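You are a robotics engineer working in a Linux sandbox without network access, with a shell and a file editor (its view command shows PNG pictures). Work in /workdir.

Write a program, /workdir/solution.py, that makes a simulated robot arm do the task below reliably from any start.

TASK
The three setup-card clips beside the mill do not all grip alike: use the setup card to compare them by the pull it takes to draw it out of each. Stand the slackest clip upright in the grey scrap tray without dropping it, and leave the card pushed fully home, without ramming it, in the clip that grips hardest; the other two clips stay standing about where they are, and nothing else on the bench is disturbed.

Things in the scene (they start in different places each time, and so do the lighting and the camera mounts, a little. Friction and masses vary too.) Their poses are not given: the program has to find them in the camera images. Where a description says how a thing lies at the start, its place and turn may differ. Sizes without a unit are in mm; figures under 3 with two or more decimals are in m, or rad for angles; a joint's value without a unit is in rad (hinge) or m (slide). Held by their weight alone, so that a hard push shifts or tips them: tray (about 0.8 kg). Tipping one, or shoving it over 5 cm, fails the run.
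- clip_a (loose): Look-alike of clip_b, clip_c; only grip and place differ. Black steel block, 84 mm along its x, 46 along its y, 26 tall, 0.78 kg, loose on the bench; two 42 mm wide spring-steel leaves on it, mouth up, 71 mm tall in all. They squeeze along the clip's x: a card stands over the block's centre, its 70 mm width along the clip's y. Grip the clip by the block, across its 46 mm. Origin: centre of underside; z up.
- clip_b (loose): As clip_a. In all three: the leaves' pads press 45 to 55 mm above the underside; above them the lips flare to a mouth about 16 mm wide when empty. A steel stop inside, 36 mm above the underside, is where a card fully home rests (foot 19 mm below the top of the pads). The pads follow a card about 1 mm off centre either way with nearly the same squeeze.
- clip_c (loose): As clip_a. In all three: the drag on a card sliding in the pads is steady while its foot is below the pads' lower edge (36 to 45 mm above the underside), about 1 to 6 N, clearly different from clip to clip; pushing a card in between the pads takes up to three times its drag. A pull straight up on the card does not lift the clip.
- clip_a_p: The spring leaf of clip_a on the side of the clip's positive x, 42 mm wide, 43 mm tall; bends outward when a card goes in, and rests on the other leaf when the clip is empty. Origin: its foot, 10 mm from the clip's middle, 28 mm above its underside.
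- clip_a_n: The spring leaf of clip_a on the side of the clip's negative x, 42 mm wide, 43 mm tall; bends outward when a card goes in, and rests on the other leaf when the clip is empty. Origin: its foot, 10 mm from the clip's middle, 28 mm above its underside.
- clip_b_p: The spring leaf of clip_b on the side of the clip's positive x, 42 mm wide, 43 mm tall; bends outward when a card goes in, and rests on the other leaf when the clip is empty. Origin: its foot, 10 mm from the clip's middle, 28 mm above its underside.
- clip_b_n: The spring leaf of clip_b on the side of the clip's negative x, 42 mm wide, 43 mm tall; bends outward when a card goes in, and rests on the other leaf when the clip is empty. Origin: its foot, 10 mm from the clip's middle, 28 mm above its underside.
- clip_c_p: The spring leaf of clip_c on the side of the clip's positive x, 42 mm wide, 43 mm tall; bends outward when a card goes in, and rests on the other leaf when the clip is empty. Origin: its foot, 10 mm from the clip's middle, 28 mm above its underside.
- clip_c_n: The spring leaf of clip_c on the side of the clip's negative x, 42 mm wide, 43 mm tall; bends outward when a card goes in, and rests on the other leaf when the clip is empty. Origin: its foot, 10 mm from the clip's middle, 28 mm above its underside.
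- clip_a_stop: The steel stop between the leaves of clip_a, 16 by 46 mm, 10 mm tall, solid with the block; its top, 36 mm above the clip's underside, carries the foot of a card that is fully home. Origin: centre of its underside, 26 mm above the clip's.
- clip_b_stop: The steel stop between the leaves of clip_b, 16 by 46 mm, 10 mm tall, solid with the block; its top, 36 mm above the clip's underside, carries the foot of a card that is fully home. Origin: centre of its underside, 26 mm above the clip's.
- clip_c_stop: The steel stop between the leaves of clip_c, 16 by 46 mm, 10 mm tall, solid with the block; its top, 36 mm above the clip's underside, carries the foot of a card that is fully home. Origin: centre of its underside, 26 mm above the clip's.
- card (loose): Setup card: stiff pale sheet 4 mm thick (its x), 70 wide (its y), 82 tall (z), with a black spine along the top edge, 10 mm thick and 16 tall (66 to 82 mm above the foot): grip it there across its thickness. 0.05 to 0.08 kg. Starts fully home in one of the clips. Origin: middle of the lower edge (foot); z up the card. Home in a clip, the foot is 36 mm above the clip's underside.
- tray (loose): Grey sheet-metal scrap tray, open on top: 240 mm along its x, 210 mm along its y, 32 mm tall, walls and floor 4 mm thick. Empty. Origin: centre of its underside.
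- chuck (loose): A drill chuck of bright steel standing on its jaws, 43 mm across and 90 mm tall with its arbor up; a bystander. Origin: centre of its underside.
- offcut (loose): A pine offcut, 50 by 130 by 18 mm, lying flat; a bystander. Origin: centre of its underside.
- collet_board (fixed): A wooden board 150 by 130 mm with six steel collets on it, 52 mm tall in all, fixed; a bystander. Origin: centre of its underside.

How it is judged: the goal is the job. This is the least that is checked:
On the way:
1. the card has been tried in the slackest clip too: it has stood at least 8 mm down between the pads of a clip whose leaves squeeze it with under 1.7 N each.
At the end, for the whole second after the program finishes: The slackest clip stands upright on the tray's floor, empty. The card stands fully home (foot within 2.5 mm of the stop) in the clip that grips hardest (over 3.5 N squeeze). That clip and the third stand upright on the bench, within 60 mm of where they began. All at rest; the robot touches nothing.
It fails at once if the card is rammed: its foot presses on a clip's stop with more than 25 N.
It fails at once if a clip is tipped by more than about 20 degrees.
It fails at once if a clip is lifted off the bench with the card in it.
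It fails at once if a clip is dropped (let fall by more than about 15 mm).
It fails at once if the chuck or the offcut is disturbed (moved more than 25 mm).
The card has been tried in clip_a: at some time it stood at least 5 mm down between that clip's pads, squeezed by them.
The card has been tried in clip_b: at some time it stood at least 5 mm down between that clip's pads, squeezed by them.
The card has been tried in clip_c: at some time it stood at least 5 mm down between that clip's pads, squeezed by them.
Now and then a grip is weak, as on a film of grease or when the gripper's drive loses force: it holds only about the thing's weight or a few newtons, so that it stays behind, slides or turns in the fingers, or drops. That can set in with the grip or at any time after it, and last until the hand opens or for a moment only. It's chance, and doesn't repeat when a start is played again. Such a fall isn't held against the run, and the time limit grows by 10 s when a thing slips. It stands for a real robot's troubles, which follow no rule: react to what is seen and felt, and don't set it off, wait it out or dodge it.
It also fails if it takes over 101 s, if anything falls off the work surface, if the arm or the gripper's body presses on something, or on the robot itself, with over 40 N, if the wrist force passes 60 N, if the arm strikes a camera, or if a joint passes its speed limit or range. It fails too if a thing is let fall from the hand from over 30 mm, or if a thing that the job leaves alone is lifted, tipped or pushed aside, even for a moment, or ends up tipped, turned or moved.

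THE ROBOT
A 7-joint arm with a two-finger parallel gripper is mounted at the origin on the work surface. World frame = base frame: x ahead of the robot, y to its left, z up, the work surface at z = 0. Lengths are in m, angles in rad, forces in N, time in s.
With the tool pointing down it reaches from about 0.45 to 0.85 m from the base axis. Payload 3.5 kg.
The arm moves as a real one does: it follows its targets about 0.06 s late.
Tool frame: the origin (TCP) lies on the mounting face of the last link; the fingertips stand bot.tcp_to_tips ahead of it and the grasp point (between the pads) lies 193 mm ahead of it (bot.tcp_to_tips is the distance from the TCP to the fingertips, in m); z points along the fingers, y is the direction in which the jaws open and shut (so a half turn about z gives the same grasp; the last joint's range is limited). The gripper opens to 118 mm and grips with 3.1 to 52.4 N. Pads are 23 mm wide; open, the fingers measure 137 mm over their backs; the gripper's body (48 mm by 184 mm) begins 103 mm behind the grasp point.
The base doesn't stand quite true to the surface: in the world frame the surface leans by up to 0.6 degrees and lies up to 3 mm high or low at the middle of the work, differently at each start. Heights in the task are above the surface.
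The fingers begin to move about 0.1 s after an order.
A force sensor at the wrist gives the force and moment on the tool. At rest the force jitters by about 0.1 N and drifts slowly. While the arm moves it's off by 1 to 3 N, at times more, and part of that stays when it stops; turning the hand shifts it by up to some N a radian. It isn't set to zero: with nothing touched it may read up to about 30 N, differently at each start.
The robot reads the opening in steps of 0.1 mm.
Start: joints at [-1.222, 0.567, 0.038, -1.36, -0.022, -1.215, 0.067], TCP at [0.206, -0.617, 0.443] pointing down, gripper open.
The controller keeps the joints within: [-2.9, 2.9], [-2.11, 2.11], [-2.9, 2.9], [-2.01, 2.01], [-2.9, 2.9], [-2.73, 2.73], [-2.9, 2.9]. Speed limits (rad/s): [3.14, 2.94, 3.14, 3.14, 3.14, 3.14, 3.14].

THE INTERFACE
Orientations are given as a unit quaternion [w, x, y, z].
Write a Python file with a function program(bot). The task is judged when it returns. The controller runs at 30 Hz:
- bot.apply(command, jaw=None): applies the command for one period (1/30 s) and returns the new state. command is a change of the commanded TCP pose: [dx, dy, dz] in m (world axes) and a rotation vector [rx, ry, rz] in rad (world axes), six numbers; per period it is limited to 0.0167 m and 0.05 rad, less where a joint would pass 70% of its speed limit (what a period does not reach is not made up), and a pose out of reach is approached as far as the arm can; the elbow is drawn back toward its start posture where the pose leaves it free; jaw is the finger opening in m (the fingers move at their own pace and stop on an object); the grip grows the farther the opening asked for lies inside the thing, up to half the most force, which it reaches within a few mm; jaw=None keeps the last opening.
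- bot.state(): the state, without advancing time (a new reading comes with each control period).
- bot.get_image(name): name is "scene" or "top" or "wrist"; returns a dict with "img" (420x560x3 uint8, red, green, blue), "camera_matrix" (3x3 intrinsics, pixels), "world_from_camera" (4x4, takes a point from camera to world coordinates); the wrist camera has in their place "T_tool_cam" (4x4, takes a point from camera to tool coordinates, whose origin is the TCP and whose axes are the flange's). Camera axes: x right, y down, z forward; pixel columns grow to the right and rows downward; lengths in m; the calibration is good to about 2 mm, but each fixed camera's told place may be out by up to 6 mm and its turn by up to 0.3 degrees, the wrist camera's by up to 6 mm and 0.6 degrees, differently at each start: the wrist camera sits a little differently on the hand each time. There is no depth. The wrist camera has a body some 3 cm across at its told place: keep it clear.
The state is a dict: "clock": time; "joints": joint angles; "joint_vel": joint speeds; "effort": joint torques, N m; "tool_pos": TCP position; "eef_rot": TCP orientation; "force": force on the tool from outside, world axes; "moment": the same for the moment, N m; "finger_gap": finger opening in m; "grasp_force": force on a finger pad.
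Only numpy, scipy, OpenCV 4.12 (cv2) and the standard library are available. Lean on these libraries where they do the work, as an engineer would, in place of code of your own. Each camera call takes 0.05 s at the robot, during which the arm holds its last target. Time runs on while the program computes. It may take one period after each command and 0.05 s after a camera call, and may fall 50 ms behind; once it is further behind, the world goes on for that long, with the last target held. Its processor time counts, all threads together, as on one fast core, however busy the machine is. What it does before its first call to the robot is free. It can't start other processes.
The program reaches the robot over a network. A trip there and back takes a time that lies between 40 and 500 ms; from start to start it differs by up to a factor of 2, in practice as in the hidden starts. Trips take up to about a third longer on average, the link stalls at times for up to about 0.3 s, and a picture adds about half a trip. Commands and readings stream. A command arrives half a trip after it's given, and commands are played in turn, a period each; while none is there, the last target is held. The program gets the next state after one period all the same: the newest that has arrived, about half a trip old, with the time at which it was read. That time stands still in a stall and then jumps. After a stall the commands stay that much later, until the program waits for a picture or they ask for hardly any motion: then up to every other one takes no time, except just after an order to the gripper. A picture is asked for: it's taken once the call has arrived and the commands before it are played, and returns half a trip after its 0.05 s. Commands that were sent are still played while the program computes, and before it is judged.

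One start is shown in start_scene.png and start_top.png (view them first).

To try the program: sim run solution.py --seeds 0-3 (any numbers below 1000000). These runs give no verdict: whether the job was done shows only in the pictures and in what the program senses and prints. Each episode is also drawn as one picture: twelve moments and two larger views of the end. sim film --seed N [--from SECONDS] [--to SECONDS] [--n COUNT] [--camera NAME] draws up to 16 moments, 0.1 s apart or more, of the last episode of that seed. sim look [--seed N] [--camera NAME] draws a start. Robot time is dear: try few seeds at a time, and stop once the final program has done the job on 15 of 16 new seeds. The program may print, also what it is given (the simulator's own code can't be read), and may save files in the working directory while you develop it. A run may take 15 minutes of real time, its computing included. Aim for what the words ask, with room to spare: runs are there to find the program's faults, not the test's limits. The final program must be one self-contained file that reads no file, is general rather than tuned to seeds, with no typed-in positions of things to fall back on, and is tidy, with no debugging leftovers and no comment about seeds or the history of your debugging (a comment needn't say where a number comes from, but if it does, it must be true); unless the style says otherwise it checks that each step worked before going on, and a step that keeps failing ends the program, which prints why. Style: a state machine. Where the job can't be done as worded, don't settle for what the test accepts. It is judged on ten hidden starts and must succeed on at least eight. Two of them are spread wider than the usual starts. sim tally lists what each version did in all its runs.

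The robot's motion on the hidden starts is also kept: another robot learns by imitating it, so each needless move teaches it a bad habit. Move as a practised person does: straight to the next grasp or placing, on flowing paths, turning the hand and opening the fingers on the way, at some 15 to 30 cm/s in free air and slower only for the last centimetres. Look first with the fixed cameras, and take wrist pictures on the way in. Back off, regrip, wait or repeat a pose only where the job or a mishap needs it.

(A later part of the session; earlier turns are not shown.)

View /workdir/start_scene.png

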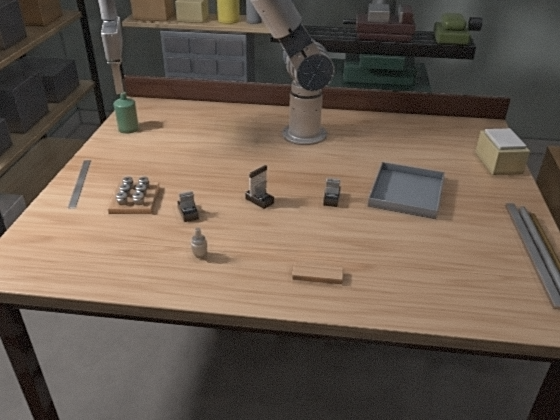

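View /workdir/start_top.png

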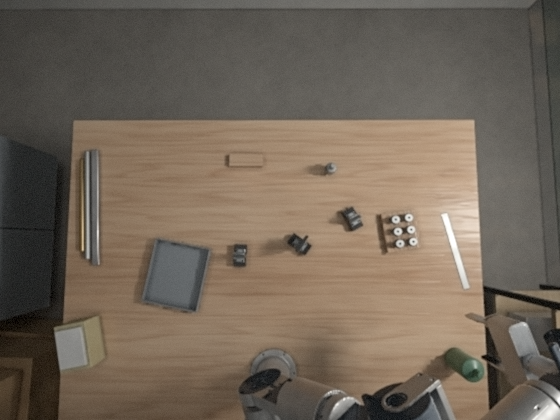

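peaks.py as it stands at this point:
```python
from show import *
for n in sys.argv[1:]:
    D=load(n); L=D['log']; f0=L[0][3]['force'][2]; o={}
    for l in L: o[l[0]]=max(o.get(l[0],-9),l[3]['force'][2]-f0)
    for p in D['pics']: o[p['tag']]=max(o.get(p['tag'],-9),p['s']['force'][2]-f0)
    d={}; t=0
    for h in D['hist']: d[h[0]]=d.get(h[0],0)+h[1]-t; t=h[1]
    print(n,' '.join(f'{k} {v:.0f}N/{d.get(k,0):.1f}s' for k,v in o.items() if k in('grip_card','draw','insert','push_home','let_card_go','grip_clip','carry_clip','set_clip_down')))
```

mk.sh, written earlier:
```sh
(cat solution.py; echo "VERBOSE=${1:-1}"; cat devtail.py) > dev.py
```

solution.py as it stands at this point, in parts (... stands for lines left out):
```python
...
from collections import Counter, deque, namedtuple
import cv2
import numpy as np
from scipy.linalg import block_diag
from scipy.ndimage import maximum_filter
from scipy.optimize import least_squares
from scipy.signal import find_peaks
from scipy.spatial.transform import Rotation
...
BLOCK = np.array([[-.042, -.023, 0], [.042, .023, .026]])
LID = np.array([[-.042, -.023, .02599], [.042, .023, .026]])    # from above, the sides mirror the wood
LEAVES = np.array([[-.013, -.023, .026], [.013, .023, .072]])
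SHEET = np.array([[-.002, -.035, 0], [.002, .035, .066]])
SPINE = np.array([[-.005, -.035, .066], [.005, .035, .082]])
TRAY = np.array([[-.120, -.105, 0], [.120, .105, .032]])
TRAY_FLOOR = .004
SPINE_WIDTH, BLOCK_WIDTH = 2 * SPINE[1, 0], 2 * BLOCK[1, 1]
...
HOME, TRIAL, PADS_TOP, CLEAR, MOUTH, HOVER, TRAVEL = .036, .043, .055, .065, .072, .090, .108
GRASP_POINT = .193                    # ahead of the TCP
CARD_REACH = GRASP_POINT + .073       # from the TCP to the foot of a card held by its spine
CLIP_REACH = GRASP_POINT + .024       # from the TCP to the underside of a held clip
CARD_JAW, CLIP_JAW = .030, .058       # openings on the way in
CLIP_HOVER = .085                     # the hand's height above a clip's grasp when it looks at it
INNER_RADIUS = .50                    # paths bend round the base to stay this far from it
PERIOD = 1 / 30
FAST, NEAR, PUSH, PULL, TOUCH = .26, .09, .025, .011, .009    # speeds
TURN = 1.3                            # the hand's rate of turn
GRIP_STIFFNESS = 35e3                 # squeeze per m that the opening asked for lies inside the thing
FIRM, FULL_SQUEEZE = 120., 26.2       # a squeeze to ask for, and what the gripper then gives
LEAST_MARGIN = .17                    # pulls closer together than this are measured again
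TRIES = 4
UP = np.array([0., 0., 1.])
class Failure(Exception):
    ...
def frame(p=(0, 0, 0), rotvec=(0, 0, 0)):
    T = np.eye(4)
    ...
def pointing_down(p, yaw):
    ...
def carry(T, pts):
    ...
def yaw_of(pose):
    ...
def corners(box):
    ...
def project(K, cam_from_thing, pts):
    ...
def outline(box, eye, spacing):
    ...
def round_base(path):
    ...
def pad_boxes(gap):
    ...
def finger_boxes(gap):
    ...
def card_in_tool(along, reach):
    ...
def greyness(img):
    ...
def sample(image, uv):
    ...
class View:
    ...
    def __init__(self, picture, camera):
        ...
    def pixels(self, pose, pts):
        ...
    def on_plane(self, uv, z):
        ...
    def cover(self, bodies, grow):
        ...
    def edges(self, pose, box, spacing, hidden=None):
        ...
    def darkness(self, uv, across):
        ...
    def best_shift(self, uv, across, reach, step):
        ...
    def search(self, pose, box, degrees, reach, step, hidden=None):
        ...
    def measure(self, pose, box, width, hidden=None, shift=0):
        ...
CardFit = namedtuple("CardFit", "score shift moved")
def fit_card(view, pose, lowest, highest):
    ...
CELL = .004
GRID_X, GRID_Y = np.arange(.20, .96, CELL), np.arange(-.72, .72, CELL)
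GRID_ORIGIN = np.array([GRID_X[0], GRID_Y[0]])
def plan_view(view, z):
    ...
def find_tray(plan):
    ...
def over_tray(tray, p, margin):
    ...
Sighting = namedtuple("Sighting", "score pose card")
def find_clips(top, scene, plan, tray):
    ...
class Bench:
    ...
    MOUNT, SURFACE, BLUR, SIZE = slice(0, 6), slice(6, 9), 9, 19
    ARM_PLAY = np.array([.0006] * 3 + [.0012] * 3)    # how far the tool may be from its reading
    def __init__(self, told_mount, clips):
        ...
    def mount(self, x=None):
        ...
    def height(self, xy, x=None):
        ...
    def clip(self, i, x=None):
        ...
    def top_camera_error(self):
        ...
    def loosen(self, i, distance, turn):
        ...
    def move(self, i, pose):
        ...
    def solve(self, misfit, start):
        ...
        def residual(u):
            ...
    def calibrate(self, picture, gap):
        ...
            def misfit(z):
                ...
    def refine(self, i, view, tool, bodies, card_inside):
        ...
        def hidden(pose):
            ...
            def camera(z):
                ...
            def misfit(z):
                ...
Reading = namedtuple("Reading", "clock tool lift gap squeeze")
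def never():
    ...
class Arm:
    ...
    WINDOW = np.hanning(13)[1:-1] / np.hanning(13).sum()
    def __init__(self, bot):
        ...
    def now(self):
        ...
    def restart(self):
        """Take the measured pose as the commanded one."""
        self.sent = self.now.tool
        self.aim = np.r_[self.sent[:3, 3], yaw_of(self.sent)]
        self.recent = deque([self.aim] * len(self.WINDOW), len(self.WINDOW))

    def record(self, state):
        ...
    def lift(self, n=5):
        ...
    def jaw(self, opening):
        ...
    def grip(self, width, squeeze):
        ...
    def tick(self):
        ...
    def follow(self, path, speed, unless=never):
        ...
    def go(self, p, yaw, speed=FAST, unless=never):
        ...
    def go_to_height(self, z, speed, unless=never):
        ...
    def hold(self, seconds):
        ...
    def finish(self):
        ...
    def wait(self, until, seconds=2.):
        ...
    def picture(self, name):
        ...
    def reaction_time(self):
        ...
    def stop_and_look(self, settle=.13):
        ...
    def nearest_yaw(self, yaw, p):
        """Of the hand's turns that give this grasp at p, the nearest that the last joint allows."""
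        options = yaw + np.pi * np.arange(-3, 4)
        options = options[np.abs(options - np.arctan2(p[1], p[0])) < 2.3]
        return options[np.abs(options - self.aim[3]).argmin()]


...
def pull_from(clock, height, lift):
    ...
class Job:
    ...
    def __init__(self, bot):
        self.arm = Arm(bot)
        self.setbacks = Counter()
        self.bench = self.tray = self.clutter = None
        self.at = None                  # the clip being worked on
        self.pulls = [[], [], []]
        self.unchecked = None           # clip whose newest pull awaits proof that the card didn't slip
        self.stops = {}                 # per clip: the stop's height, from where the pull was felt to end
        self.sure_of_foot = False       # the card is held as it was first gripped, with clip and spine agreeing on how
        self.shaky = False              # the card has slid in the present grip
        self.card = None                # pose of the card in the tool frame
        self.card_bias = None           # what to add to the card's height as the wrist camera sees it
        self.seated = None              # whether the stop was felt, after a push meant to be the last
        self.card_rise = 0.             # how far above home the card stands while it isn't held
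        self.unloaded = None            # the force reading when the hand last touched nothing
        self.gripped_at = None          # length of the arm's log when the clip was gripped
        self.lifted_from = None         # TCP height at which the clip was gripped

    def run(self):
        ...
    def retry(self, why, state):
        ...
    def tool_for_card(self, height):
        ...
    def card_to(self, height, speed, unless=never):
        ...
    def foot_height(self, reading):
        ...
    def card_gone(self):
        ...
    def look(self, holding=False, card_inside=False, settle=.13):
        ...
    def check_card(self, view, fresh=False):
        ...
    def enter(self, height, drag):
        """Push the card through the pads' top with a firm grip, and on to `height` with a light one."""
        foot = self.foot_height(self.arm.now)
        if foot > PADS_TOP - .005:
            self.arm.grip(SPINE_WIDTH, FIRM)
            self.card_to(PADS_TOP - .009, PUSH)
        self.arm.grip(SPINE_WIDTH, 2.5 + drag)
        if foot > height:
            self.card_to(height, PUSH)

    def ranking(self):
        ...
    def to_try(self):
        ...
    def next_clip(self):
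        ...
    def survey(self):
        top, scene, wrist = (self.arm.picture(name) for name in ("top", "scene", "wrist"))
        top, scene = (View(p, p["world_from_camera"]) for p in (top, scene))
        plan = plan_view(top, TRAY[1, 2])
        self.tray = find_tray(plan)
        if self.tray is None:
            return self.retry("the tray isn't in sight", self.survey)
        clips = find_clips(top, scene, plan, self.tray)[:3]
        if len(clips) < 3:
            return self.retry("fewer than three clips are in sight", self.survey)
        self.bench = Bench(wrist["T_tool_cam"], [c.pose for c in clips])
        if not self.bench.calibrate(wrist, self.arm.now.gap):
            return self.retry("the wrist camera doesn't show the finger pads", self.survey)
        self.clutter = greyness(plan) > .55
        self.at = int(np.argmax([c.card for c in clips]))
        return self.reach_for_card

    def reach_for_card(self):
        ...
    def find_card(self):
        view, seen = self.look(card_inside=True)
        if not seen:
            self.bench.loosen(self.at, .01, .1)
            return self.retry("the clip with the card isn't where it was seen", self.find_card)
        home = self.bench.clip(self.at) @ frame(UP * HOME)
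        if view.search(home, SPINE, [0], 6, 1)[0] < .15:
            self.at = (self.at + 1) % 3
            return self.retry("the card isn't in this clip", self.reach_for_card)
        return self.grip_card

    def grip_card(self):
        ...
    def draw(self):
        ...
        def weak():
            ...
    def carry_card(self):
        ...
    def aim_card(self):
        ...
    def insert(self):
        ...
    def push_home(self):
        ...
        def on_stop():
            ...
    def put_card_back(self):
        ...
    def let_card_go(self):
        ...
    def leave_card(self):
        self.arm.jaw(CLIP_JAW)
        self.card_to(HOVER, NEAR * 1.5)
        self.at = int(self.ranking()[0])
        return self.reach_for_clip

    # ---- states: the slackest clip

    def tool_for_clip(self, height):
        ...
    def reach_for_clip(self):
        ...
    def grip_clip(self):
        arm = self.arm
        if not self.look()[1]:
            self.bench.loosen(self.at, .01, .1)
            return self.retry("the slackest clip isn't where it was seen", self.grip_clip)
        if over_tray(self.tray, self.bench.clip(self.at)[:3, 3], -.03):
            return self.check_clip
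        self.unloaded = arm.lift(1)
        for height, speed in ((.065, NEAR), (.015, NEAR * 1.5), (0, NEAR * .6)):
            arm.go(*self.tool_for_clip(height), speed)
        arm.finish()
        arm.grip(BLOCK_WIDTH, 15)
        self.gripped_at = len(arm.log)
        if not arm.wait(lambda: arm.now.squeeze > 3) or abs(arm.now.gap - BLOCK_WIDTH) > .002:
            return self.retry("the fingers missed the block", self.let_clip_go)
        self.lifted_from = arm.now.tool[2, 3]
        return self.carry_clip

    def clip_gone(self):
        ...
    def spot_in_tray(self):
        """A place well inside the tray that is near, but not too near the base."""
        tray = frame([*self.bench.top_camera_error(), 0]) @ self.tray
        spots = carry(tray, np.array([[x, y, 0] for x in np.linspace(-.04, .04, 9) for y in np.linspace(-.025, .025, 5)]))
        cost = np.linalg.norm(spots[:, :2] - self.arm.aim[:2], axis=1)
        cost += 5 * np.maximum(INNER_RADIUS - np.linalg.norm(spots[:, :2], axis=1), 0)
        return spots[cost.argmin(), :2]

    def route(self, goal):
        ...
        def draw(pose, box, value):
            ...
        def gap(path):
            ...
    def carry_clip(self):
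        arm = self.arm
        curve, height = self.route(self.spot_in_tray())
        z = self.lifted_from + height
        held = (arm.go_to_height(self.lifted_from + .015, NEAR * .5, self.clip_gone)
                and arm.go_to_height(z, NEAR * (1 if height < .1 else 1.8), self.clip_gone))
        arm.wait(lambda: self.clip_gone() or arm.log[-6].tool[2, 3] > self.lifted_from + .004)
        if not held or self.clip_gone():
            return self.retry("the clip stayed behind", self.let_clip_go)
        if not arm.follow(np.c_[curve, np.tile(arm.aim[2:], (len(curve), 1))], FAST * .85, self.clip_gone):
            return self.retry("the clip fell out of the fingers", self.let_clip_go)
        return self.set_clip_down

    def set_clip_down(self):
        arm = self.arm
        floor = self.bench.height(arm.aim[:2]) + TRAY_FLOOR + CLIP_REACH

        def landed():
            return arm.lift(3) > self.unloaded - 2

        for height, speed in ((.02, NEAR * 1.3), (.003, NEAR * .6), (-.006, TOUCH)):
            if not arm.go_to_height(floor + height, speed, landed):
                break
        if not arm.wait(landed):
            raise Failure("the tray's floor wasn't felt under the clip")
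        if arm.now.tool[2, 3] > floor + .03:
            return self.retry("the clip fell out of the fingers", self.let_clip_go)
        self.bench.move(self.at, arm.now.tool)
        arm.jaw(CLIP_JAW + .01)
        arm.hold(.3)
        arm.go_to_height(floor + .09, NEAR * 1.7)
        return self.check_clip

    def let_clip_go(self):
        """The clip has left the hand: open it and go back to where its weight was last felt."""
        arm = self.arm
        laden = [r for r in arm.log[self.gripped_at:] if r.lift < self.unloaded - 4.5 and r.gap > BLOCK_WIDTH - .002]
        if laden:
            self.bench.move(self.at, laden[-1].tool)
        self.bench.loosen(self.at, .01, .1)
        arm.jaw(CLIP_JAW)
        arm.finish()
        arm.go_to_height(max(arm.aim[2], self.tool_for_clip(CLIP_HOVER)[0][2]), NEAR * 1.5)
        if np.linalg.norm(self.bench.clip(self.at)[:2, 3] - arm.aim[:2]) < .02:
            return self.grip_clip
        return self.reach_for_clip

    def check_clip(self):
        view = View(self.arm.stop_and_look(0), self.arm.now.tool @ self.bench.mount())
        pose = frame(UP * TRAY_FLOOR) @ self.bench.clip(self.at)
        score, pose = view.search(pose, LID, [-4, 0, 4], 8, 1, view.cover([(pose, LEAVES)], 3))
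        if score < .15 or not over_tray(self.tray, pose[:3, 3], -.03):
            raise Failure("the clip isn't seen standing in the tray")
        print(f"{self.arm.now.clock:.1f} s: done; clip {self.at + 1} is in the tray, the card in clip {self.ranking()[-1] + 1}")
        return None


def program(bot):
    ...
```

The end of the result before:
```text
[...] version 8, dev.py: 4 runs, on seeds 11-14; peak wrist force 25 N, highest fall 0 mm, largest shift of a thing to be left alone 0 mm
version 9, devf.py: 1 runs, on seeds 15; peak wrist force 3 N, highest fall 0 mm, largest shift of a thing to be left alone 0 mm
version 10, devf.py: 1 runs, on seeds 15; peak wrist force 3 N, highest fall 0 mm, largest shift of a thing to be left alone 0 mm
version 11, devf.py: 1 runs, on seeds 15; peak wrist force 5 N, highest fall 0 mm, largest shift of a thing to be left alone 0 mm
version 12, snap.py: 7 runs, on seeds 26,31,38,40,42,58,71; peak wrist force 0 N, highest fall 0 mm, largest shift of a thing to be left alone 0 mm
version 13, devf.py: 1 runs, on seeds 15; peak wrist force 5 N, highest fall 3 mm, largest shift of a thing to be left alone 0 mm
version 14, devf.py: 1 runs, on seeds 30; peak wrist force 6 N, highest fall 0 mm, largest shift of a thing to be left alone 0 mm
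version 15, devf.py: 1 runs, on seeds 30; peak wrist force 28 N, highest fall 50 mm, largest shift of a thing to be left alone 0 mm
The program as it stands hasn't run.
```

```bash
cd /workdir && cp solution.py sol_prev.py && python3 - <<'E'
s=open('solution.py').read()
def rep(a,b):
    global s
    assert s.count(a)==1,a
    s=s.replace(a,b)
rep("""        self.aim = np.r_[self.sent[:3, 3], yaw_of(self.sent)]
""","""        azimuth = np.arctan2(self.sent[1, 3], self.sent[0, 3])
        self.aim = np.r_[self.sent[:3, 3], azimuth + yaw_of(frame(rotvec=-UP * azimuth) @ self.sent)]
""")
rep("""        options = yaw + np.pi * np.arange(-3, 4)
        options = options[np.abs(options - np.arctan2(p[1], p[0])) < 2.3]
""","""        arrived = np.linalg.norm(p[:2] - self.aim[:2]) < .05    # then a small correction mustn't flip the hand
        options = yaw + np.pi * np.arange(-3, 4)
        options = options[np.abs(options - np.arctan2(p[1], p[0])) < (2.5 if arrived else 2.2)]
""")
rep("""        self.pulls = [[], [], []]
""","""        self.card_votes = None          # per clip: the evidence that the card starts in it
        self.pulls = [[], [], []]
""")
rep("""        self.at = int(np.argmax([c.card for c in clips]))
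""","""        self.card_votes = np.array([c.card for c in clips])
        self.at = int(self.card_votes.argmax())
""")
rep("""        home = self.bench.clip(self.at) @ frame(UP * HOME)
        if view.search(home, SPINE, [0], 6, 1)[0] < .15:
            self.at = (self.at + 1) % 3
            return self.retry("the card isn't in this clip", self.reach_for_card)
        return self.grip_card
""","""        if fit_card(view, self.bench.clip(self.at) @ frame(UP * HOME), -.005, .005).score < .5:
            self.card_votes[self.at] -= .4
        if self.card_votes.argmax() != self.at:
            self.at = int(self.card_votes.argmax())
            return self.retry("the card isn't in this clip", self.reach_for_card)
        return self.grip_card
""")
rep("""        laden = [r for r in arm.log[self.gripped_at:] if r.lift < self.unloaded - 4.5 and r.gap > BLOCK_WIDTH - .002]
        if laden:
            self.bench.move(self.at, laden[-1].tool)
        self.bench.loosen(self.at, .01, .1)
        arm.jaw(CLIP_JAW)
        arm.finish()
""","""        arm.jaw(CLIP_JAW)
        arm.finish()
        carried = arm.log[self.gripped_at:]
        laden = [k for k, r in enumerate(carried) if r.lift < self.unloaded - 4.5 and r.gap > BLOCK_WIDTH - .002]
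        if laden:    # a falling clip keeps up with the hand for a moment
            self.bench.move(self.at, carried[min(laden[-1] + 5, len(carried) - 1)].tool)
        self.bench.loosen(self.at, .01, .1)
""")
open('solution.py','w').write(s)
E
python3 -m pyflakes solution.py; awk 'length>120{print FILENAME": "FNR" "length}' solution.py; sim run --help | head -20
```

```text
solution.py: 869 122
solution.py: 960 128
usage: sim run [-h] [--seeds SEEDS] [--film] program

positional arguments:
  program

options:
  -h, --help     show this help message and exit
  --seeds SEEDS
  --film
```

```bash
cd /workdir && python3 - <<'E'
s=open('solution.py').read()
def rep(a,b):
    global s
    assert s.count(a)==1,a
    s=s.replace(a,b)
rep("""        spots = carry(tray, np.array([[x, y, 0] for x in np.linspace(-.04, .04, 9) for y in np.linspace(-.025, .025, 5)]))
""","""        inside = [[x, y, 0] for x in np.linspace(-.04, .04, 9) for y in np.linspace(-.025, .025, 5)]
        spots = carry(tray, np.array(inside))
""")
rep("""        print(f"{self.arm.now.clock:.1f} s: done; clip {self.at + 1} is in the tray, the card in clip {self.ranking()[-1] + 1}")
""","""        slackest, _, hardest = self.ranking() + 1
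        print(f"{self.arm.now.clock:.1f} s: done; clip {slackest} is in the tray and the card in clip {hardest}")
""")
open('solution.py','w').write(s)
E
time sim run solution.py --seeds 100-103
```

```text
seed 100: ran (38.65 s, 0.15 s of it while the program computed)
  peaks (forces smoothed over 0.04 s; joint_speed as a share of its limit): {'wrist_N': 12.95, 'joint_speed': 0.47}
  printed:
    9.0 s: clip 3 takes a pull of 0.89 N
    15.0 s: clip 1 takes a pull of 0.28 N
    22.5 s: clip 2 takes a pull of 1.55 N
    37.3 s: done; clip 1 is in the tray and the card in clip 2
seed 101: ran (52.68 s, 0.15 s of it while the program computed)
  peaks (forces smoothed over 0.04 s; joint_speed as a share of its limit): {'wrist_N': 28.68, 'joint_speed': 0.48}
  printed:
    7.2 s: the grip on the card gave way
    13.6 s: clip 3 takes a pull of 0.78 N
    17.4 s: the card slid in the fingers
    21.9 s: clip 2 takes a pull of 1.73 N
    28.4 s: clip 3 takes a pull of 0.69 N
    35.7 s: clip 1 takes a pull of 0.35 N
    51.3 s: done; clip 1 is in the tray and the card in clip 2
seed 102: ran (37.12 s, 0.14 s of it while the program computed)
  peaks (forces smoothed over 0.04 s; joint_speed as a share of its limit): {'wrist_N': 30.13, 'joint_speed': 0.29}
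  printed:
    8.5 s: clip 1 takes a pull of 0.86 N
    15.3 s: clip 2 takes a pull of 0.30 N
    21.9 s: clip 3 takes a pull of 1.80 N
    35.8 s: done; clip 2 is in the tray and the card in clip 3
seed 103: ran (40.83 s, 0.14 s of it while the program computed)
  peaks (forces smoothed over 0.04 s; joint_speed as a share of its limit): {'wrist_N': 34.57, 'joint_speed': 0.29}
  printed:
    9.5 s: clip 1 takes a pull of 0.89 N
    16.0 s: clip 2 takes a pull of 1.78 N
    23.6 s: clip 3 takes a pull of 0.33 N
    39.5 s: done; clip 3 is in the tray and the card in clip 2
seed 100 drawn, picture: /workdir/pics/film_37_100.png
seed 101 drawn, picture: /workdir/pics/film_37_101.png
seed 102 drawn, picture: /workdir/pics/film_37_102.png
seed 103 drawn, picture: /workdir/pics/film_37_103.png
4 run

real	1m8.129s
user	0m0.024s
sys	0m0.008s
```

View /workdir/pics/film_37_101.png

View /workdir/pics/film_37_103.png

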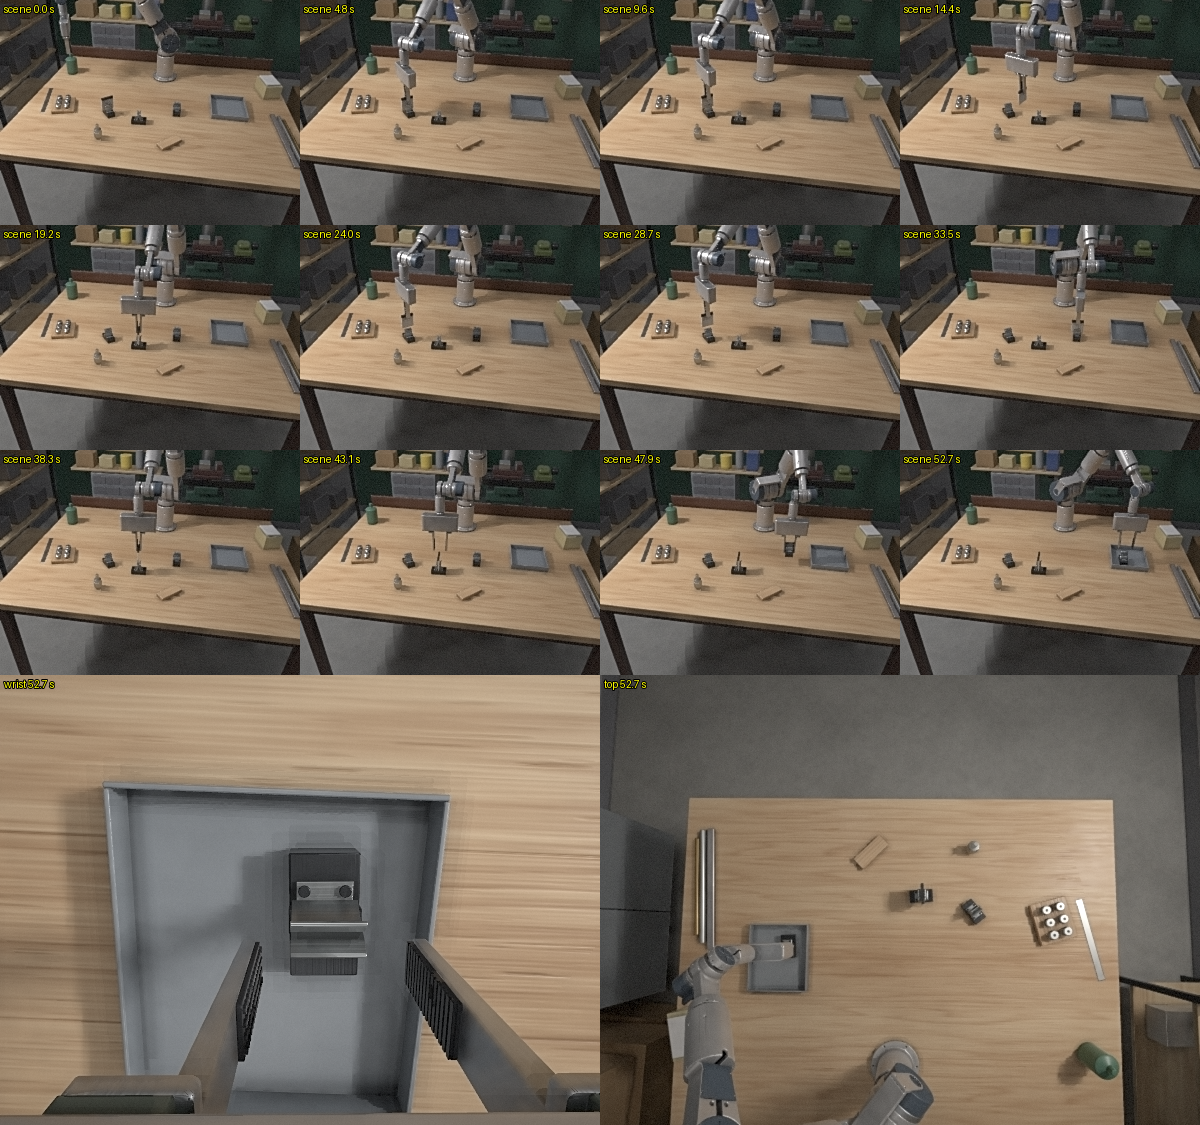

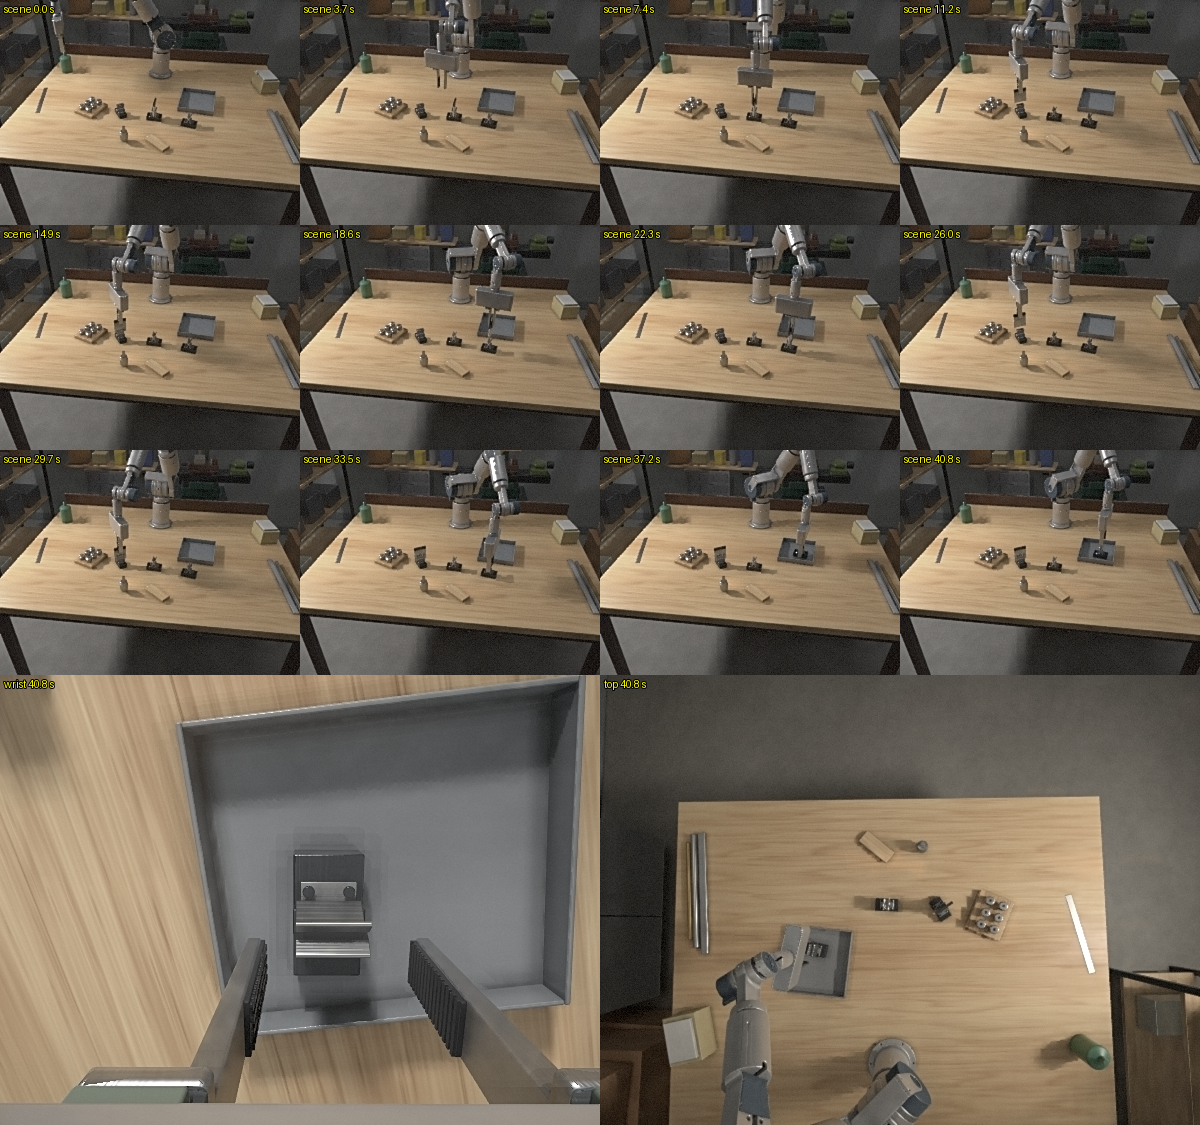

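```bash
cd /workdir && python3 - <<'E'
s=open('solution.py').read()
def rep(a,b):
    global s
    assert s.count(a)==1,a
    s=s.replace(a,b)
rep("""        for height, speed in ((.02, NEAR * 1.3), (.003, NEAR * .6), (-.006, TOUCH)):
            if not arm.go_to_height(floor + height, speed, landed):
                break
""","""        legs = (.02, NEAR * 1.3), (.003, NEAR * .6), (.0015, TOUCH)
        if all(arm.go_to_height(floor + height, speed, landed) for height, speed in legs):
            arm.grip(BLOCK_WIDTH, 6.5)
            arm.go_to_height(floor - .006, TOUCH, landed)
""")
open('solution.py','w').write(s)
E
sh mk.sh 1; sim run dev.py --seeds 101,103 | cut -c1-150; python3 peaks.py 23 24
```

```text
seed 101: ran (37.48 s, 0.13 s of it while the program computed)
  peaks (forces smoothed over 0.04 s; joint_speed as a share of its limit): {'wrist_N': 16.95, 'joint_speed': 0.29}
  printed:
      0.5 survey at=2 [ 547.74 -274.15    0.  ] None
      2.5 reach_for_card at=2 [ 547.74 -274.15    0.  ] [  0.   0. 266.]
          fit_card (1.13, array([ 0., -2., -4.]), True)
      3.2 find_card at=2 [ 545.72 -277.88   -2.09] [  0.   0. 266.]
          fit_card (1.1, array([ 0.  ,  1.75, -3.5 ]), True)
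      5.0 grip_card at=2 [ 545.31 -276.64   -2.76] [  1.75   0.   266.96]
    8.3 s: clip 3 takes a pull of 0.87 N
      8.3 draw at=2 [ 545.31 -276.64   -2.76] [  1.75   0.   266.96]
      9.5 carry_card at=1 [598.14 -88.98  -2.54] [  1.75   0.   266.96]
          fit_card (1.33, array([0., 0., 0.]), False)
      10.8 aim_card at=1 [599.   -87.96  -3.79] [  1.75   0.   266.96]
          fit_card (1.29, array([0., 0., 0.]), False)
      12.4 insert at=1 [599.   -87.96  -3.79] [  1.75   0.   266.96]
    15.0 s: clip 2 takes a pull of 1.73 N
      15.0 draw at=1 [599.   -87.96  -3.79] [  1.75   0.   266.96]
      16.6 carry_card at=0 [464.38 116.72  -4.58] [  1.75   0.   266.96]
          fit_card (1.23, array([ 0.  , -0.25,  0.  ]), False)
      17.6 aim_card at=0 [465.3  115.38  -5.52] [  1.75   0.   266.96]
          fit_card (1.18, array([ 0.  , -0.25,  0.  ]), False)
      19.3 insert at=0 [465.45 115.53  -5.63] [  1.75   0.   266.96]
    21.9 s: clip 1 takes a pull of 0.31 N
      21.9 draw at=0 [465.45 115.53  -5.63] [  1.75   0.   266.96]
      23.5 carry_card at=1 [598.99 -88.07  -4.12] [  1.75   0.   266.96]
          fit_card (1.29, array([0., 0., 0.]), False)
      24.5 aim_card at=1 [598.22 -87.68  -4.34] [  1.75   0.   266.96]
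      26.4 push_home at=1 [598.22 -87.68  -4.34] [  1.75   0.   266.96]
          fit_card (1.4, array([0. , 0. , 1.5]), False)
          fit_card (1.32, array([0.  , 0.25, 1.  ]), False)
          fit_card (0.44, array([0. , 1.5, 0. ]), False)
      27.1 let_card_go at=1 [598.5  -87.41  -4.1 ] [  0.   0. 266.]
      27.4 leave_card at=0 [465.42 115.56  -5.59] [  0.   0. 266.]
      28.7 reach_for_clip at=0 [465.42 115.56  -5.59] [  0.   0. 266.]
      31.1 grip_clip at=0 [464.92 115.69  -5.88] [  0.   0. 266.]
      33.3 carry_clip at=0 [464.92 115.69  -5.88] [  0.   0. 266.]
      35.6 set_clip_down at=0 [412.79 390.61  -8.01] [  0.   0. 266.]
    36.1 s: done; clip 1 is in the tray and the card in clip 2
      36.1 check_clip at=0 [412.79 390.61  -8.01] [  0.   0. 266.]
    x [ -1.21  -4.1    1.26   0.28  -0.82   3.66  -4.26   2.5   -7.3  349.76]
    saved 23
seed 103: ran (41.03 s, 0.18 s of it while the program computed)
  peaks (forces smoothed over 0.04 s; joint_speed as a share of its limit): {'wrist_N': 26.9, 'joint_speed': 0.29}
  printed:
      0.7 survey at=0 [565.96  22.49   0.  ] None
      3.7 reach_for_card at=0 [565.96  22.49   0.  ] [  0.   0. 266.]
          fit_card (1.06, array([ 0.,  3., -2.]), True)
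      4.4 find_card at=0 [565.79  10.37  -4.46] [  0.   0. 266.]
          fit_card (0.98, array([0., 0., 0.]), False)
      6.3 grip_card at=0 [566.48  10.78  -4.22] [  0.     0.   265.54]
    9.5 s: clip 1 takes a pull of 0.92 N
      9.5 draw at=0 [566.48  10.78  -4.22] [  0.     0.   265.54]
      10.6 carry_card at=1 [ 550.39 -180.37   -4.31] [  0.     0.   265.54]
          fit_card (0.82, array([ 0.  , -0.25, -1.  ]), False)
      11.7 aim_card at=1 [ 547.59 -183.48   -5.03] [  0.     0.   265.54]
          fit_card (0.83, array([0., 0., 0.]), False)
      13.5 insert at=1 [ 547.81 -183.32   -5.29] [  0.     0.   265.54]
    16.1 s: clip 2 takes a pull of 1.82 N
      16.1 draw at=1 [ 547.81 -183.32   -5.29] [  0.     0.   265.54]
      17.9 carry_card at=2 [601.29 204.74  -3.55] [  0.     0.   265.54]
          fit_card (0.8, array([0., 0., 0.]), False)
      19.2 aim_card at=2 [602.64 206.15  -4.39] [  0.     0.   265.54]
          fit_card (0.87, array([ 0.  , -0.25, -1.  ]), False)
      21.0 insert at=2 [602.81 205.89  -4.75] [  0.     0.   265.54]
    23.6 s: clip 3 takes a pull of 0.34 N
      23.6 draw at=2 [602.81 205.89  -4.75] [  0.     0.   265.54]
      25.5 carry_card at=1 [ 547.84 -183.42   -5.1 ] [  0.     0.   265.54]
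          fit_card (0.82, array([ 0.  , -0.25, -1.  ]), False)
      26.6 aim_card at=1 [ 547.75 -183.32   -5.12] [  0.     0.   265.54]
      29.1 push_home at=1 [ 547.75 -183.32   -5.12] [  0.     0.   265.54]
          fit_card (1.28, array([ 0. , -0.5,  0. ]), False)
          fit_card (0.84, array([ 0.,  0., -1.]), False)
          fit_card (0.98, array([ 0. ,  0. , -0.5]), False)
      29.8 let_card_go at=1 [ 547.97 -183.27   -5.18] [  0.   0. 266.]
      30.2 leave_card at=2 [602.83 205.9   -4.75] [  0.   0. 266.]
      32.1 reach_for_clip at=2 [602.83 205.9   -4.75] [  0.   0. 266.]
      34.5 grip_clip at=2 [603.2  205.97  -5.29] [  0.   0. 266.]
      36.3 carry_clip at=2 [603.2  205.97  -5.29] [  0.   0. 266.]
      38.9 set_clip_down at=2 [409.95 273.29  -5.78] [  0.   0. 266.]
    39.6 s: done; clip 3 is in the tray and the card in clip 2
      39.6 check_clip at=2 [409.95 273.29  -5.78] [  0.   0. 266.]
    x [ -3.66  -3.09  -1.04   2.86  -0.85  -4.95  -5.22   2.27  -0.76 276.49]
    saved 24
seed 101 drawn, picture: /workdir/pics/film_39_101.png
seed 103 drawn, picture: /workdir/pics/film_39_103.png
2 run
23 grip_card 1N/1.8s draw 6N/8.5s insert 6N/3.4s push_home 5N/1.9s let_card_go 17N/0.6s grip_clip 1N/2.4s carry_clip 0N/2.2s set_clip_down 14N/2.3s
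24 grip_card 1N/1.8s draw 2N/8.3s insert 4N/3.5s push_home 8N/2.4s let_card_go 9N/0.8s grip_clip 3N/2.4s carry_clip 28N/1.8s set_clip_down 16N/2.6s
```

```bash
cd /workdir && cat > t20.py <<'E'
import pickle,glob,sys,numpy as np
np.set_printoptions(precision=1,suppress=True,linewidth=200)
n,t0,t1=sys.argv[1],float(sys.argv[2]),float(sys.argv[3])
d=pickle.load(open(glob.glob('runs/%s_*.pkl'%n)[0],'rb'))
f0=None
for tag,c,jaw,st,at,card,sent in d['log']:
    if t0<st['clock']<t1:
        if f0 is None: f0=np.array(st['force'])
        print('%-13s %.2f'%(tag,st['clock']),jaw and round(jaw*1e3,2),'sent',sent[:3,3]*1e3,'pos',np.array(st['tool_pos'])*1e3,'F',np.array(st['force'])-f0,'gap %.1f sq %.1f'%(st['finger_gap']*1e3,st['grasp_force']))
E
python3 t20.py 24 34.0 35.5; python3 t20.py 23 25.6 27.0
```

```text
grip_clip     34.03 None sent [603.2 206.  212. ] pos [603.1 205.9 217.4] F [0. 0. 0.] gap 58.0 sq 0.0
grip_clip     34.07 None sent [603.2 206.  211.8] pos [603.2 205.9 216.1] F [ 0.2  0.2 -0. ] gap 58.0 sq 0.0
grip_clip     34.10 None sent [603.2 206.  211.7] pos [603.2 205.9 215. ] F [ 0.1  0.3 -0.2] gap 58.0 sq 0.0
grip_clip     34.12 45.57 sent [603.2 206.  211.7] pos [603.2 205.9 214.2] F [ 0.4  0.3 -0.1] gap 58.0 sq 0.0
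grip_clip     34.17 None sent [603.2 206.  211.7] pos [603.1 206.  213.2] F [-0.3  0.1 -0.2] gap 58.0 sq 0.0
grip_clip     34.20 None sent [603.2 206.  211.7] pos [603.1 205.9 212.7] F [-0.5  0.2 -0.2] gap 58.0 sq 0.0
grip_clip     34.23 None sent [603.2 206.  211.7] pos [603.1 205.9 212.4] F [-0.3  0.3 -0.4] gap 58.0 sq 0.0
grip_clip     34.27 None sent [603.2 206.  211.7] pos [603.1 206.  212.3] F [-0.3  0.1 -0.1] gap 58.0 sq 0.0
grip_clip     34.30 None sent [603.2 206.  211.7] pos [603.1 205.9 212.2] F [-0.   0.1 -0.2] gap 58.0 sq 0.0
grip_clip     34.33 None sent [603.2 206.  211.7] pos [603.1 206.  212.1] F [-0.1  0.3 -0. ] gap 58.0 sq 0.0
grip_clip     34.36 None sent [603.2 206.  211.7] pos [603.1 206.  212. ] F [-0.2  0.3 -0.2] gap 57.7 sq 0.0
grip_clip     34.40 None sent [603.2 206.  211.7] pos [603.1 205.9 211.9] F [-0.3  0.3 -0. ] gap 53.0 sq 0.0
grip_clip     34.43 None sent [603.2 206.  211.7] pos [603.1 205.9 211.8] F [-0.3  0.3  0. ] gap 49.2 sq 0.0
grip_clip     34.46 None sent [603.2 206.  211.7] pos [603.1 205.9 211.7] F [-0.1  0.1  0. ] gap 47.7 sq 0.0
grip_clip     34.49 None sent [603.2 206.  211.7] pos [603.2 205.9 211.6] F [ 1.2 -0.3  0.4] gap 46.7 sq 0.9
grip_clip     34.53 None sent [603.2 206.  211.7] pos [603.4 205.8 211.6] F [-0.1  0.5  2.7] gap 46.0 sq 3.8
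carry_clip    34.56 None sent [603.2 206.  211.7] pos [603.4 205.8 211.6] F [-2.2 -0.3  6.9] gap 46.0 sq 13.5
carry_clip    34.60 None sent [603.2 206.  211.7] pos [603.4 205.9 211.5] F [-5.4 -0.6 13. ] gap 46.0 sq 16.3
carry_clip    34.62 None sent [603.2 206.  211.8] pos [603.5 205.9 211.6] F [-4.9 -0.2 15.9] gap 46.0 sq 16.2
carry_clip    34.66 None sent [603.2 206.  212. ] pos [603.5 205.9 211.5] F [-5.8  0.1 20.9] gap 46.0 sq 16.4
carry_clip    34.70 None sent [603.2 206.  212.4] pos [603.5 205.9 211.5] F [-8.1 -0.3 26.1] gap 46.0 sq 16.5
carry_clip    34.73 None sent [603.2 206.  213. ] pos [603.5 205.9 211.5] F [-8.8 -0.4 28.3] gap 46.0 sq 16.6
carry_clip    34.76 None sent [603.2 206.  213.9] pos [603.5 206.  211.5] F [-8.  -0.4 25.2] gap 46.0 sq 16.3
carry_clip    34.80 None sent [603.2 206.  215. ] pos [603.5 205.9 211.5] F [-5.7 -0.3 20.3] gap 46.0 sq 16.2
carry_clip    34.83 None sent [603.2 206.  216.3] pos [603.5 206.  211.5] F [-4.7 -0.4 16.8] gap 46.0 sq 16.2
carry_clip    34.86 None sent [603.2 206.  217.7] pos [603.5 206.  211.6] F [-3.3 -0.3 12.5] gap 46.0 sq 16.2
carry_clip    34.90 None sent [603.2 206.  219.1] pos [603.5 205.9 211.6] F [ 0.2 -0.3  1.1] gap 46.0 sq 16.0
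carry_clip    34.93 None sent [603.2 206.  220.7] pos [603.4 205.9 211.6] F [ 0.5 -0.3 -6.2] gap 46.0 sq 16.0
carry_clip    34.97 None sent [603.2 206.  222.2] pos [603.2 206.  211.8] F [-0.5 -0.2 -9.1] gap 46.0 sq 16.1
carry_clip    35.00 None sent [603.2 206.  223.9] pos [603.  206.1 212.4] F [-0.   0.6 -9.2] gap 46.0 sq 16.1
carry_clip    35.03 None sent [603.2 206.  225.8] pos [602.8 206.2 213.7] F [-0.4  0.7 -9.3] gap 46.0 sq 16.1
carry_clip    35.07 None sent [603.2 206.  227.9] pos [602.5 206.1 215.4] F [-0.5 -0.  -9.5] gap 46.0 sq 16.1
carry_clip    35.10 None sent [603.2 206.  230.2] pos [602.4 206.  217.3] F [-0.3 -0.1 -8.8] gap 46.0 sq 16.1
carry_clip    35.12 None sent [603.2 206.  232.8] pos [602.3 205.8 218.9] F [ 0.2 -0.2 -8.2] gap 46.0 sq 16.0
carry_clip    35.16 None sent [603.2 206.  235.5] pos [602.1 205.7 221. ] F [-0.4 -0.3 -7.9] gap 46.0 sq 16.0
carry_clip    35.20 None sent [603.2 206.  238.4] pos [601.9 205.5 223.8] F [-0.3  0.2 -8.1] gap 46.0 sq 16.0
carry_clip    35.23 None sent [603.2 206.  241.3] pos [601.6 205.4 226. ] F [ 0.4  0.1 -8.7] gap 46.0 sq 16.1
carry_clip    35.27 None sent [603.2 206.  244.2] pos [601.3 205.2 228.4] F [ 0.2  0.1 -8.6] gap 46.0 sq 16.1
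carry_clip    35.30 None sent [603.2 206.  247.1] pos [600.9 205.  230.9] F [-0.  -0.1 -8.4] gap 46.0 sq 16.1
carry_clip    35.33 None sent [603.2 206.  250.1] pos [600.6 204.9 233.6] F [-1.  -0.3 -9. ] gap 46.0 sq 16.1
carry_clip    35.37 None sent [603.2 206.  253. ] pos [600.7 204.9 236.6] F [-0.3 -0.5 -8.8] gap 46.0 sq 16.1
carry_clip    35.40 None sent [603.2 206.  256. ] pos [601.  205.1 239.9] F [ 0.1  0.3 -8.7] gap 46.0 sq 16.0
carry_clip    35.42 None sent [603.2 206.  258.9] pos [601.3 205.2 242.5] F [ 0.1 -0.  -8.5] gap 46.0 sq 16.0
carry_clip    35.47 None sent [603.1 206.  261.8] pos [601.8 205.4 246.7] F [ 0.4 -0.3 -8.5] gap 46.0 sq 16.0
push_home     25.61 None sent [596.5 -87.5 311.9] pos [596.4 -87.4 315.1] F [0. 0. 0.] gap 9.9 sq 26.2
push_home     25.64 None sent [596.5 -87.5 311.1] pos [596.4 -87.4 314.3] F [-0.4 -0.2  0.1] gap 9.9 sq 26.2
push_home     25.67 None sent [596.5 -87.5 310.3] pos [596.4 -87.4 313.6] F [-0.7  0.1 -0.1] gap 9.9 sq 26.2
push_home     25.71 None sent [596.5 -87.5 309.5] pos [596.4 -87.5 312.6] F [-0.4 -0.3 -0.4] gap 9.9 sq 26.2
push_home     25.74 None sent [596.5 -87.5 308.7] pos [596.4 -87.5 311.9] F [-0.7  0.2 -0.4] gap 9.9 sq 26.2
push_home     25.78 None sent [596.5 -87.5 307.9] pos [596.4 -87.5 310.9] F [-0.8 -0.2 -0.1] gap 10.0 sq 7.4
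push_home     25.81 None sent [596.5 -87.5 307.1] pos [596.4 -87.5 310.3] F [-0.5  0.4 -0. ] gap 10.0 sq 5.9
push_home     25.84 None sent [596.5 -87.5 306.3] pos [596.4 -87.5 309.5] F [-0.6  0.7 -0.2] gap 10.0 sq 5.4
push_home     25.88 None sent [596.5 -87.5 305.5] pos [596.4 -87.4 308.7] F [-0.9  0.3 -0.1] gap 10.0 sq 5.4
push_home     25.91 None sent [596.5 -87.5 304.8] pos [596.4 -87.4 307.9] F [-0.5  0.4 -0.3] gap 10.0 sq 5.5
push_home     25.94 None sent [596.5 -87.5 304. ] pos [596.4 -87.4 307.2] F [-0.6  0.7 -0.4] gap 10.0 sq 5.5
push_home     25.98 None sent [596.5 -87.5 303.2] pos [596.4 -87.4 306.4] F [-0.3  0.4 -0.3] gap 10.0 sq 5.6
push_home     26.02 None sent [596.5 -87.5 302.5] pos [596.4 -87.4 305.5] F [-0.1  0.5 -0.3] gap 10.0 sq 5.6
push_home     26.05 None sent [596.5 -87.5 301.8] pos [596.4 -87.4 304.7] F [-0.2  0.8 -0.2] gap 10.0 sq 5.6
push_home     26.07 None sent [596.5 -87.5 301.3] pos [596.4 -87.5 304.1] F [-0.5  0.5 -0.3] gap 10.0 sq 5.7
push_home     26.11 None sent [596.5 -87.5 300.8] pos [596.4 -87.5 303.4] F [-0.6  0.4 -0.5] gap 10.0 sq 5.7
push_home     26.15 None sent [596.5 -87.5 300.4] pos [596.4 -87.5 302.5] F [-0.6  0.2 -0.4] gap 10.0 sq 5.7
push_home     26.18 None sent [596.5 -87.5 300.2] pos [596.4 -87.5 301.9] F [-0.7  0.2 -0.6] gap 10.0 sq 5.7
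push_home     26.21 None sent [596.5 -87.5 300.1] pos [596.4 -87.5 301.5] F [-0.7  0.4 -0.6] gap 10.0 sq 5.7
push_home     26.25 None sent [596.5 -87.5 300. ] pos [596.4 -87.5 301. ] F [-0.8  0.4 -0.7] gap 10.0 sq 5.8
push_home     26.28 None sent [596.5 -87.5 299.9] pos [596.4 -87.5 300.7] F [-0.7  0.4 -0.6] gap 10.0 sq 5.8
push_home     26.31 None sent [596.5 -87.5 299.9] pos [596.4 -87.5 300.5] F [-0.8  0.6 -0.7] gap 10.0 sq 5.9
push_home     26.35 None sent [596.5 -87.5 299.8] pos [596.4 -87.5 300.2] F [-0.5  0.4 -0.5] gap 10.0 sq 5.9
push_home     26.38 None sent [596.5 -87.5 299.8] pos [596.5 -87.5 300. ] F [-0.3  0.7 -0.3] gap 10.0 sq 5.9
push_home     26.41 None sent [596.5 -87.5 299.7] pos [596.5 -87.5 299.9] F [-0.4  0.9  2.2] gap 10.0 sq 6.0
let_card_go   26.44 18.0 sent [596.5 -87.5 299.6] pos [596.6 -87.5 299.8] F [-0.8  1.2  7.4] gap 10.0 sq 6.6
let_card_go   26.48 None sent [596.5 -87.5 299.6] pos [596.7 -87.6 299.8] F [-1.5  1.4 11.5] gap 10.0 sq 7.4
let_card_go   26.52 None sent [596.5 -87.6 299.5] pos [596.9 -87.8 299.7] F [-1.8  1.5 14.9] gap 10.0 sq 8.3
let_card_go   26.55 None sent [596.5 -87.6 299.5] pos [597.  -87.9 299.6] F [-2.1  1.7 15.2] gap 10.0 sq 8.5
let_card_go   26.58 None sent [596.5 -87.6 299.5] pos [597.  -87.9 299.5] F [-2.6  1.5 15.5] gap 10.0 sq 8.5
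let_card_go   26.61 None sent [596.5 -87.6 299.4] pos [597.1 -87.9 299.4] F [ 1.4 -0.5 -0.2] gap 10.4 sq 0.0
let_card_go   26.64 None sent [596.5 -87.6 299.4] pos [596.9 -87.8 298.8] F [-0.5  0.4 -2.1] gap 13.6 sq 0.0
let_card_go   26.68 None sent [596.5 -87.6 299.4] pos [596.5 -87.7 298.1] F [-0.6  0.5 -2.6] gap 16.1 sq 0.0
let_card_go   26.71 None sent [596.5 -87.6 299.4] pos [596.4 -87.6 297.9] F [-0.7  0.2 -1.4] gap 17.0 sq 0.0
let_card_go   26.75 None sent [596.5 -87.6 299.4] pos [596.3 -87.6 297.6] F [-0.5  0.3 -1.7] gap 17.5 sq 0.0
let_card_go   26.77 None sent [596.5 -87.6 299.4] pos [596.3 -87.6 297.4] F [-0.3  0.2 -1.5] gap 17.8 sq 0.0
let_card_go   26.82 None sent [596.5 -87.6 299.4] pos [596.4 -87.6 297.3] F [-0.6  0.2 -1.6] gap 17.9 sq 0.0
let_card_go   26.84 None sent [596.5 -87.6 299.4] pos [596.4 -87.6 297.2] F [-0.5  0.3 -1.9] gap 17.9 sq 0.0
let_card_go   26.88 None sent [596.5 -87.6 299.4] pos [596.4 -87.6 297.3] F [-0.6  0.2 -1.8] gap 17.9 sq 0.0
```

```bash
cd /workdir && python3 - <<'E'
s=open('solution.py').read()
def rep(a,b):
    global s
    assert s.count(a)==1,a
    s=s.replace(a,b)
rep("""        arm.grip(BLOCK_WIDTH, 15)
        self.gripped_at""","""        arm.grip(BLOCK_WIDTH, 8)
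        self.gripped_at""")
rep("""        held = (arm.go_to_height(self.lifted_from + .015, NEAR * .5, self.clip_gone)
                and arm.go_to_height(z, NEAR * (1 if height < .1 else 1.8), self.clip_gone))
""","""        held = arm.go_to_height(self.lifted_from + .012, NEAR * .5, self.clip_gone)
        arm.grip(BLOCK_WIDTH, 15)
        held = held and arm.go_to_height(z, NEAR * (1 if height < .1 else 1.8), self.clip_gone)
""")
rep("self.arm.grip(SPINE_WIDTH, 2.5 + drag)","self.arm.grip(SPINE_WIDTH, 2 + drag)")
open('solution.py','w').write(s)
E
python3 -m pyflakes solution.py; sim run solution.py --seeds 104-107
```

```text
seed 104: ran (39.63 s, 0.13 s of it while the program computed)
  peaks (forces smoothed over 0.04 s; joint_speed as a share of its limit): {'wrist_N': 14.33, 'joint_speed': 0.29}
  printed:
    8.9 s: clip 1 takes a pull of 0.92 N
    15.4 s: clip 2 takes a pull of 0.27 N
    22.4 s: clip 3 takes a pull of 1.77 N
    38.3 s: done; clip 2 is in the tray and the card in clip 3
seed 105: ran (40.38 s, 0.13 s of it while the program computed)
  peaks (forces smoothed over 0.04 s; joint_speed as a share of its limit): {'wrist_N': 14.27, 'joint_speed': 0.38}
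  printed:
    9.7 s: clip 1 takes a pull of 1.08 N
    16.9 s: clip 2 takes a pull of 0.31 N
    23.3 s: clip 3 takes a pull of 1.69 N
    39.0 s: done; clip 2 is in the tray and the card in clip 3
seed 106: ran (41.56 s, 0.14 s of it while the program computed)
  peaks (forces smoothed over 0.04 s; joint_speed as a share of its limit): {'wrist_N': 14.4, 'joint_speed': 0.26}
  printed:
    9.5 s: clip 2 takes a pull of 0.93 N
    16.3 s: clip 3 takes a pull of 1.79 N
    24.1 s: clip 1 takes a pull of 0.31 N
    40.2 s: done; clip 1 is in the tray and the card in clip 3
seed 107: ran (41.08 s, 0.14 s of it while the program computed)
  peaks (forces smoothed over 0.04 s; joint_speed as a share of its limit): {'wrist_N': 12.93, 'joint_speed': 0.5}
  printed:
    6.2 s: the grip on the card gave way
    11.4 s: clip 1 takes a pull of 0.96 N
    18.1 s: clip 3 takes a pull of 1.65 N
    24.3 s: clip 2 takes a pull of 0.47 N
    39.7 s: done; clip 2 is in the tray and the card in clip 3
seed 104 drawn, picture: /workdir/pics/film_43_104.png
seed 105 drawn, picture: /workdir/pics/film_43_105.png
seed 106 drawn, picture: /workdir/pics/film_43_106.png
seed 107 drawn, picture: /workdir/pics/film_43_107.png
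4 run
```

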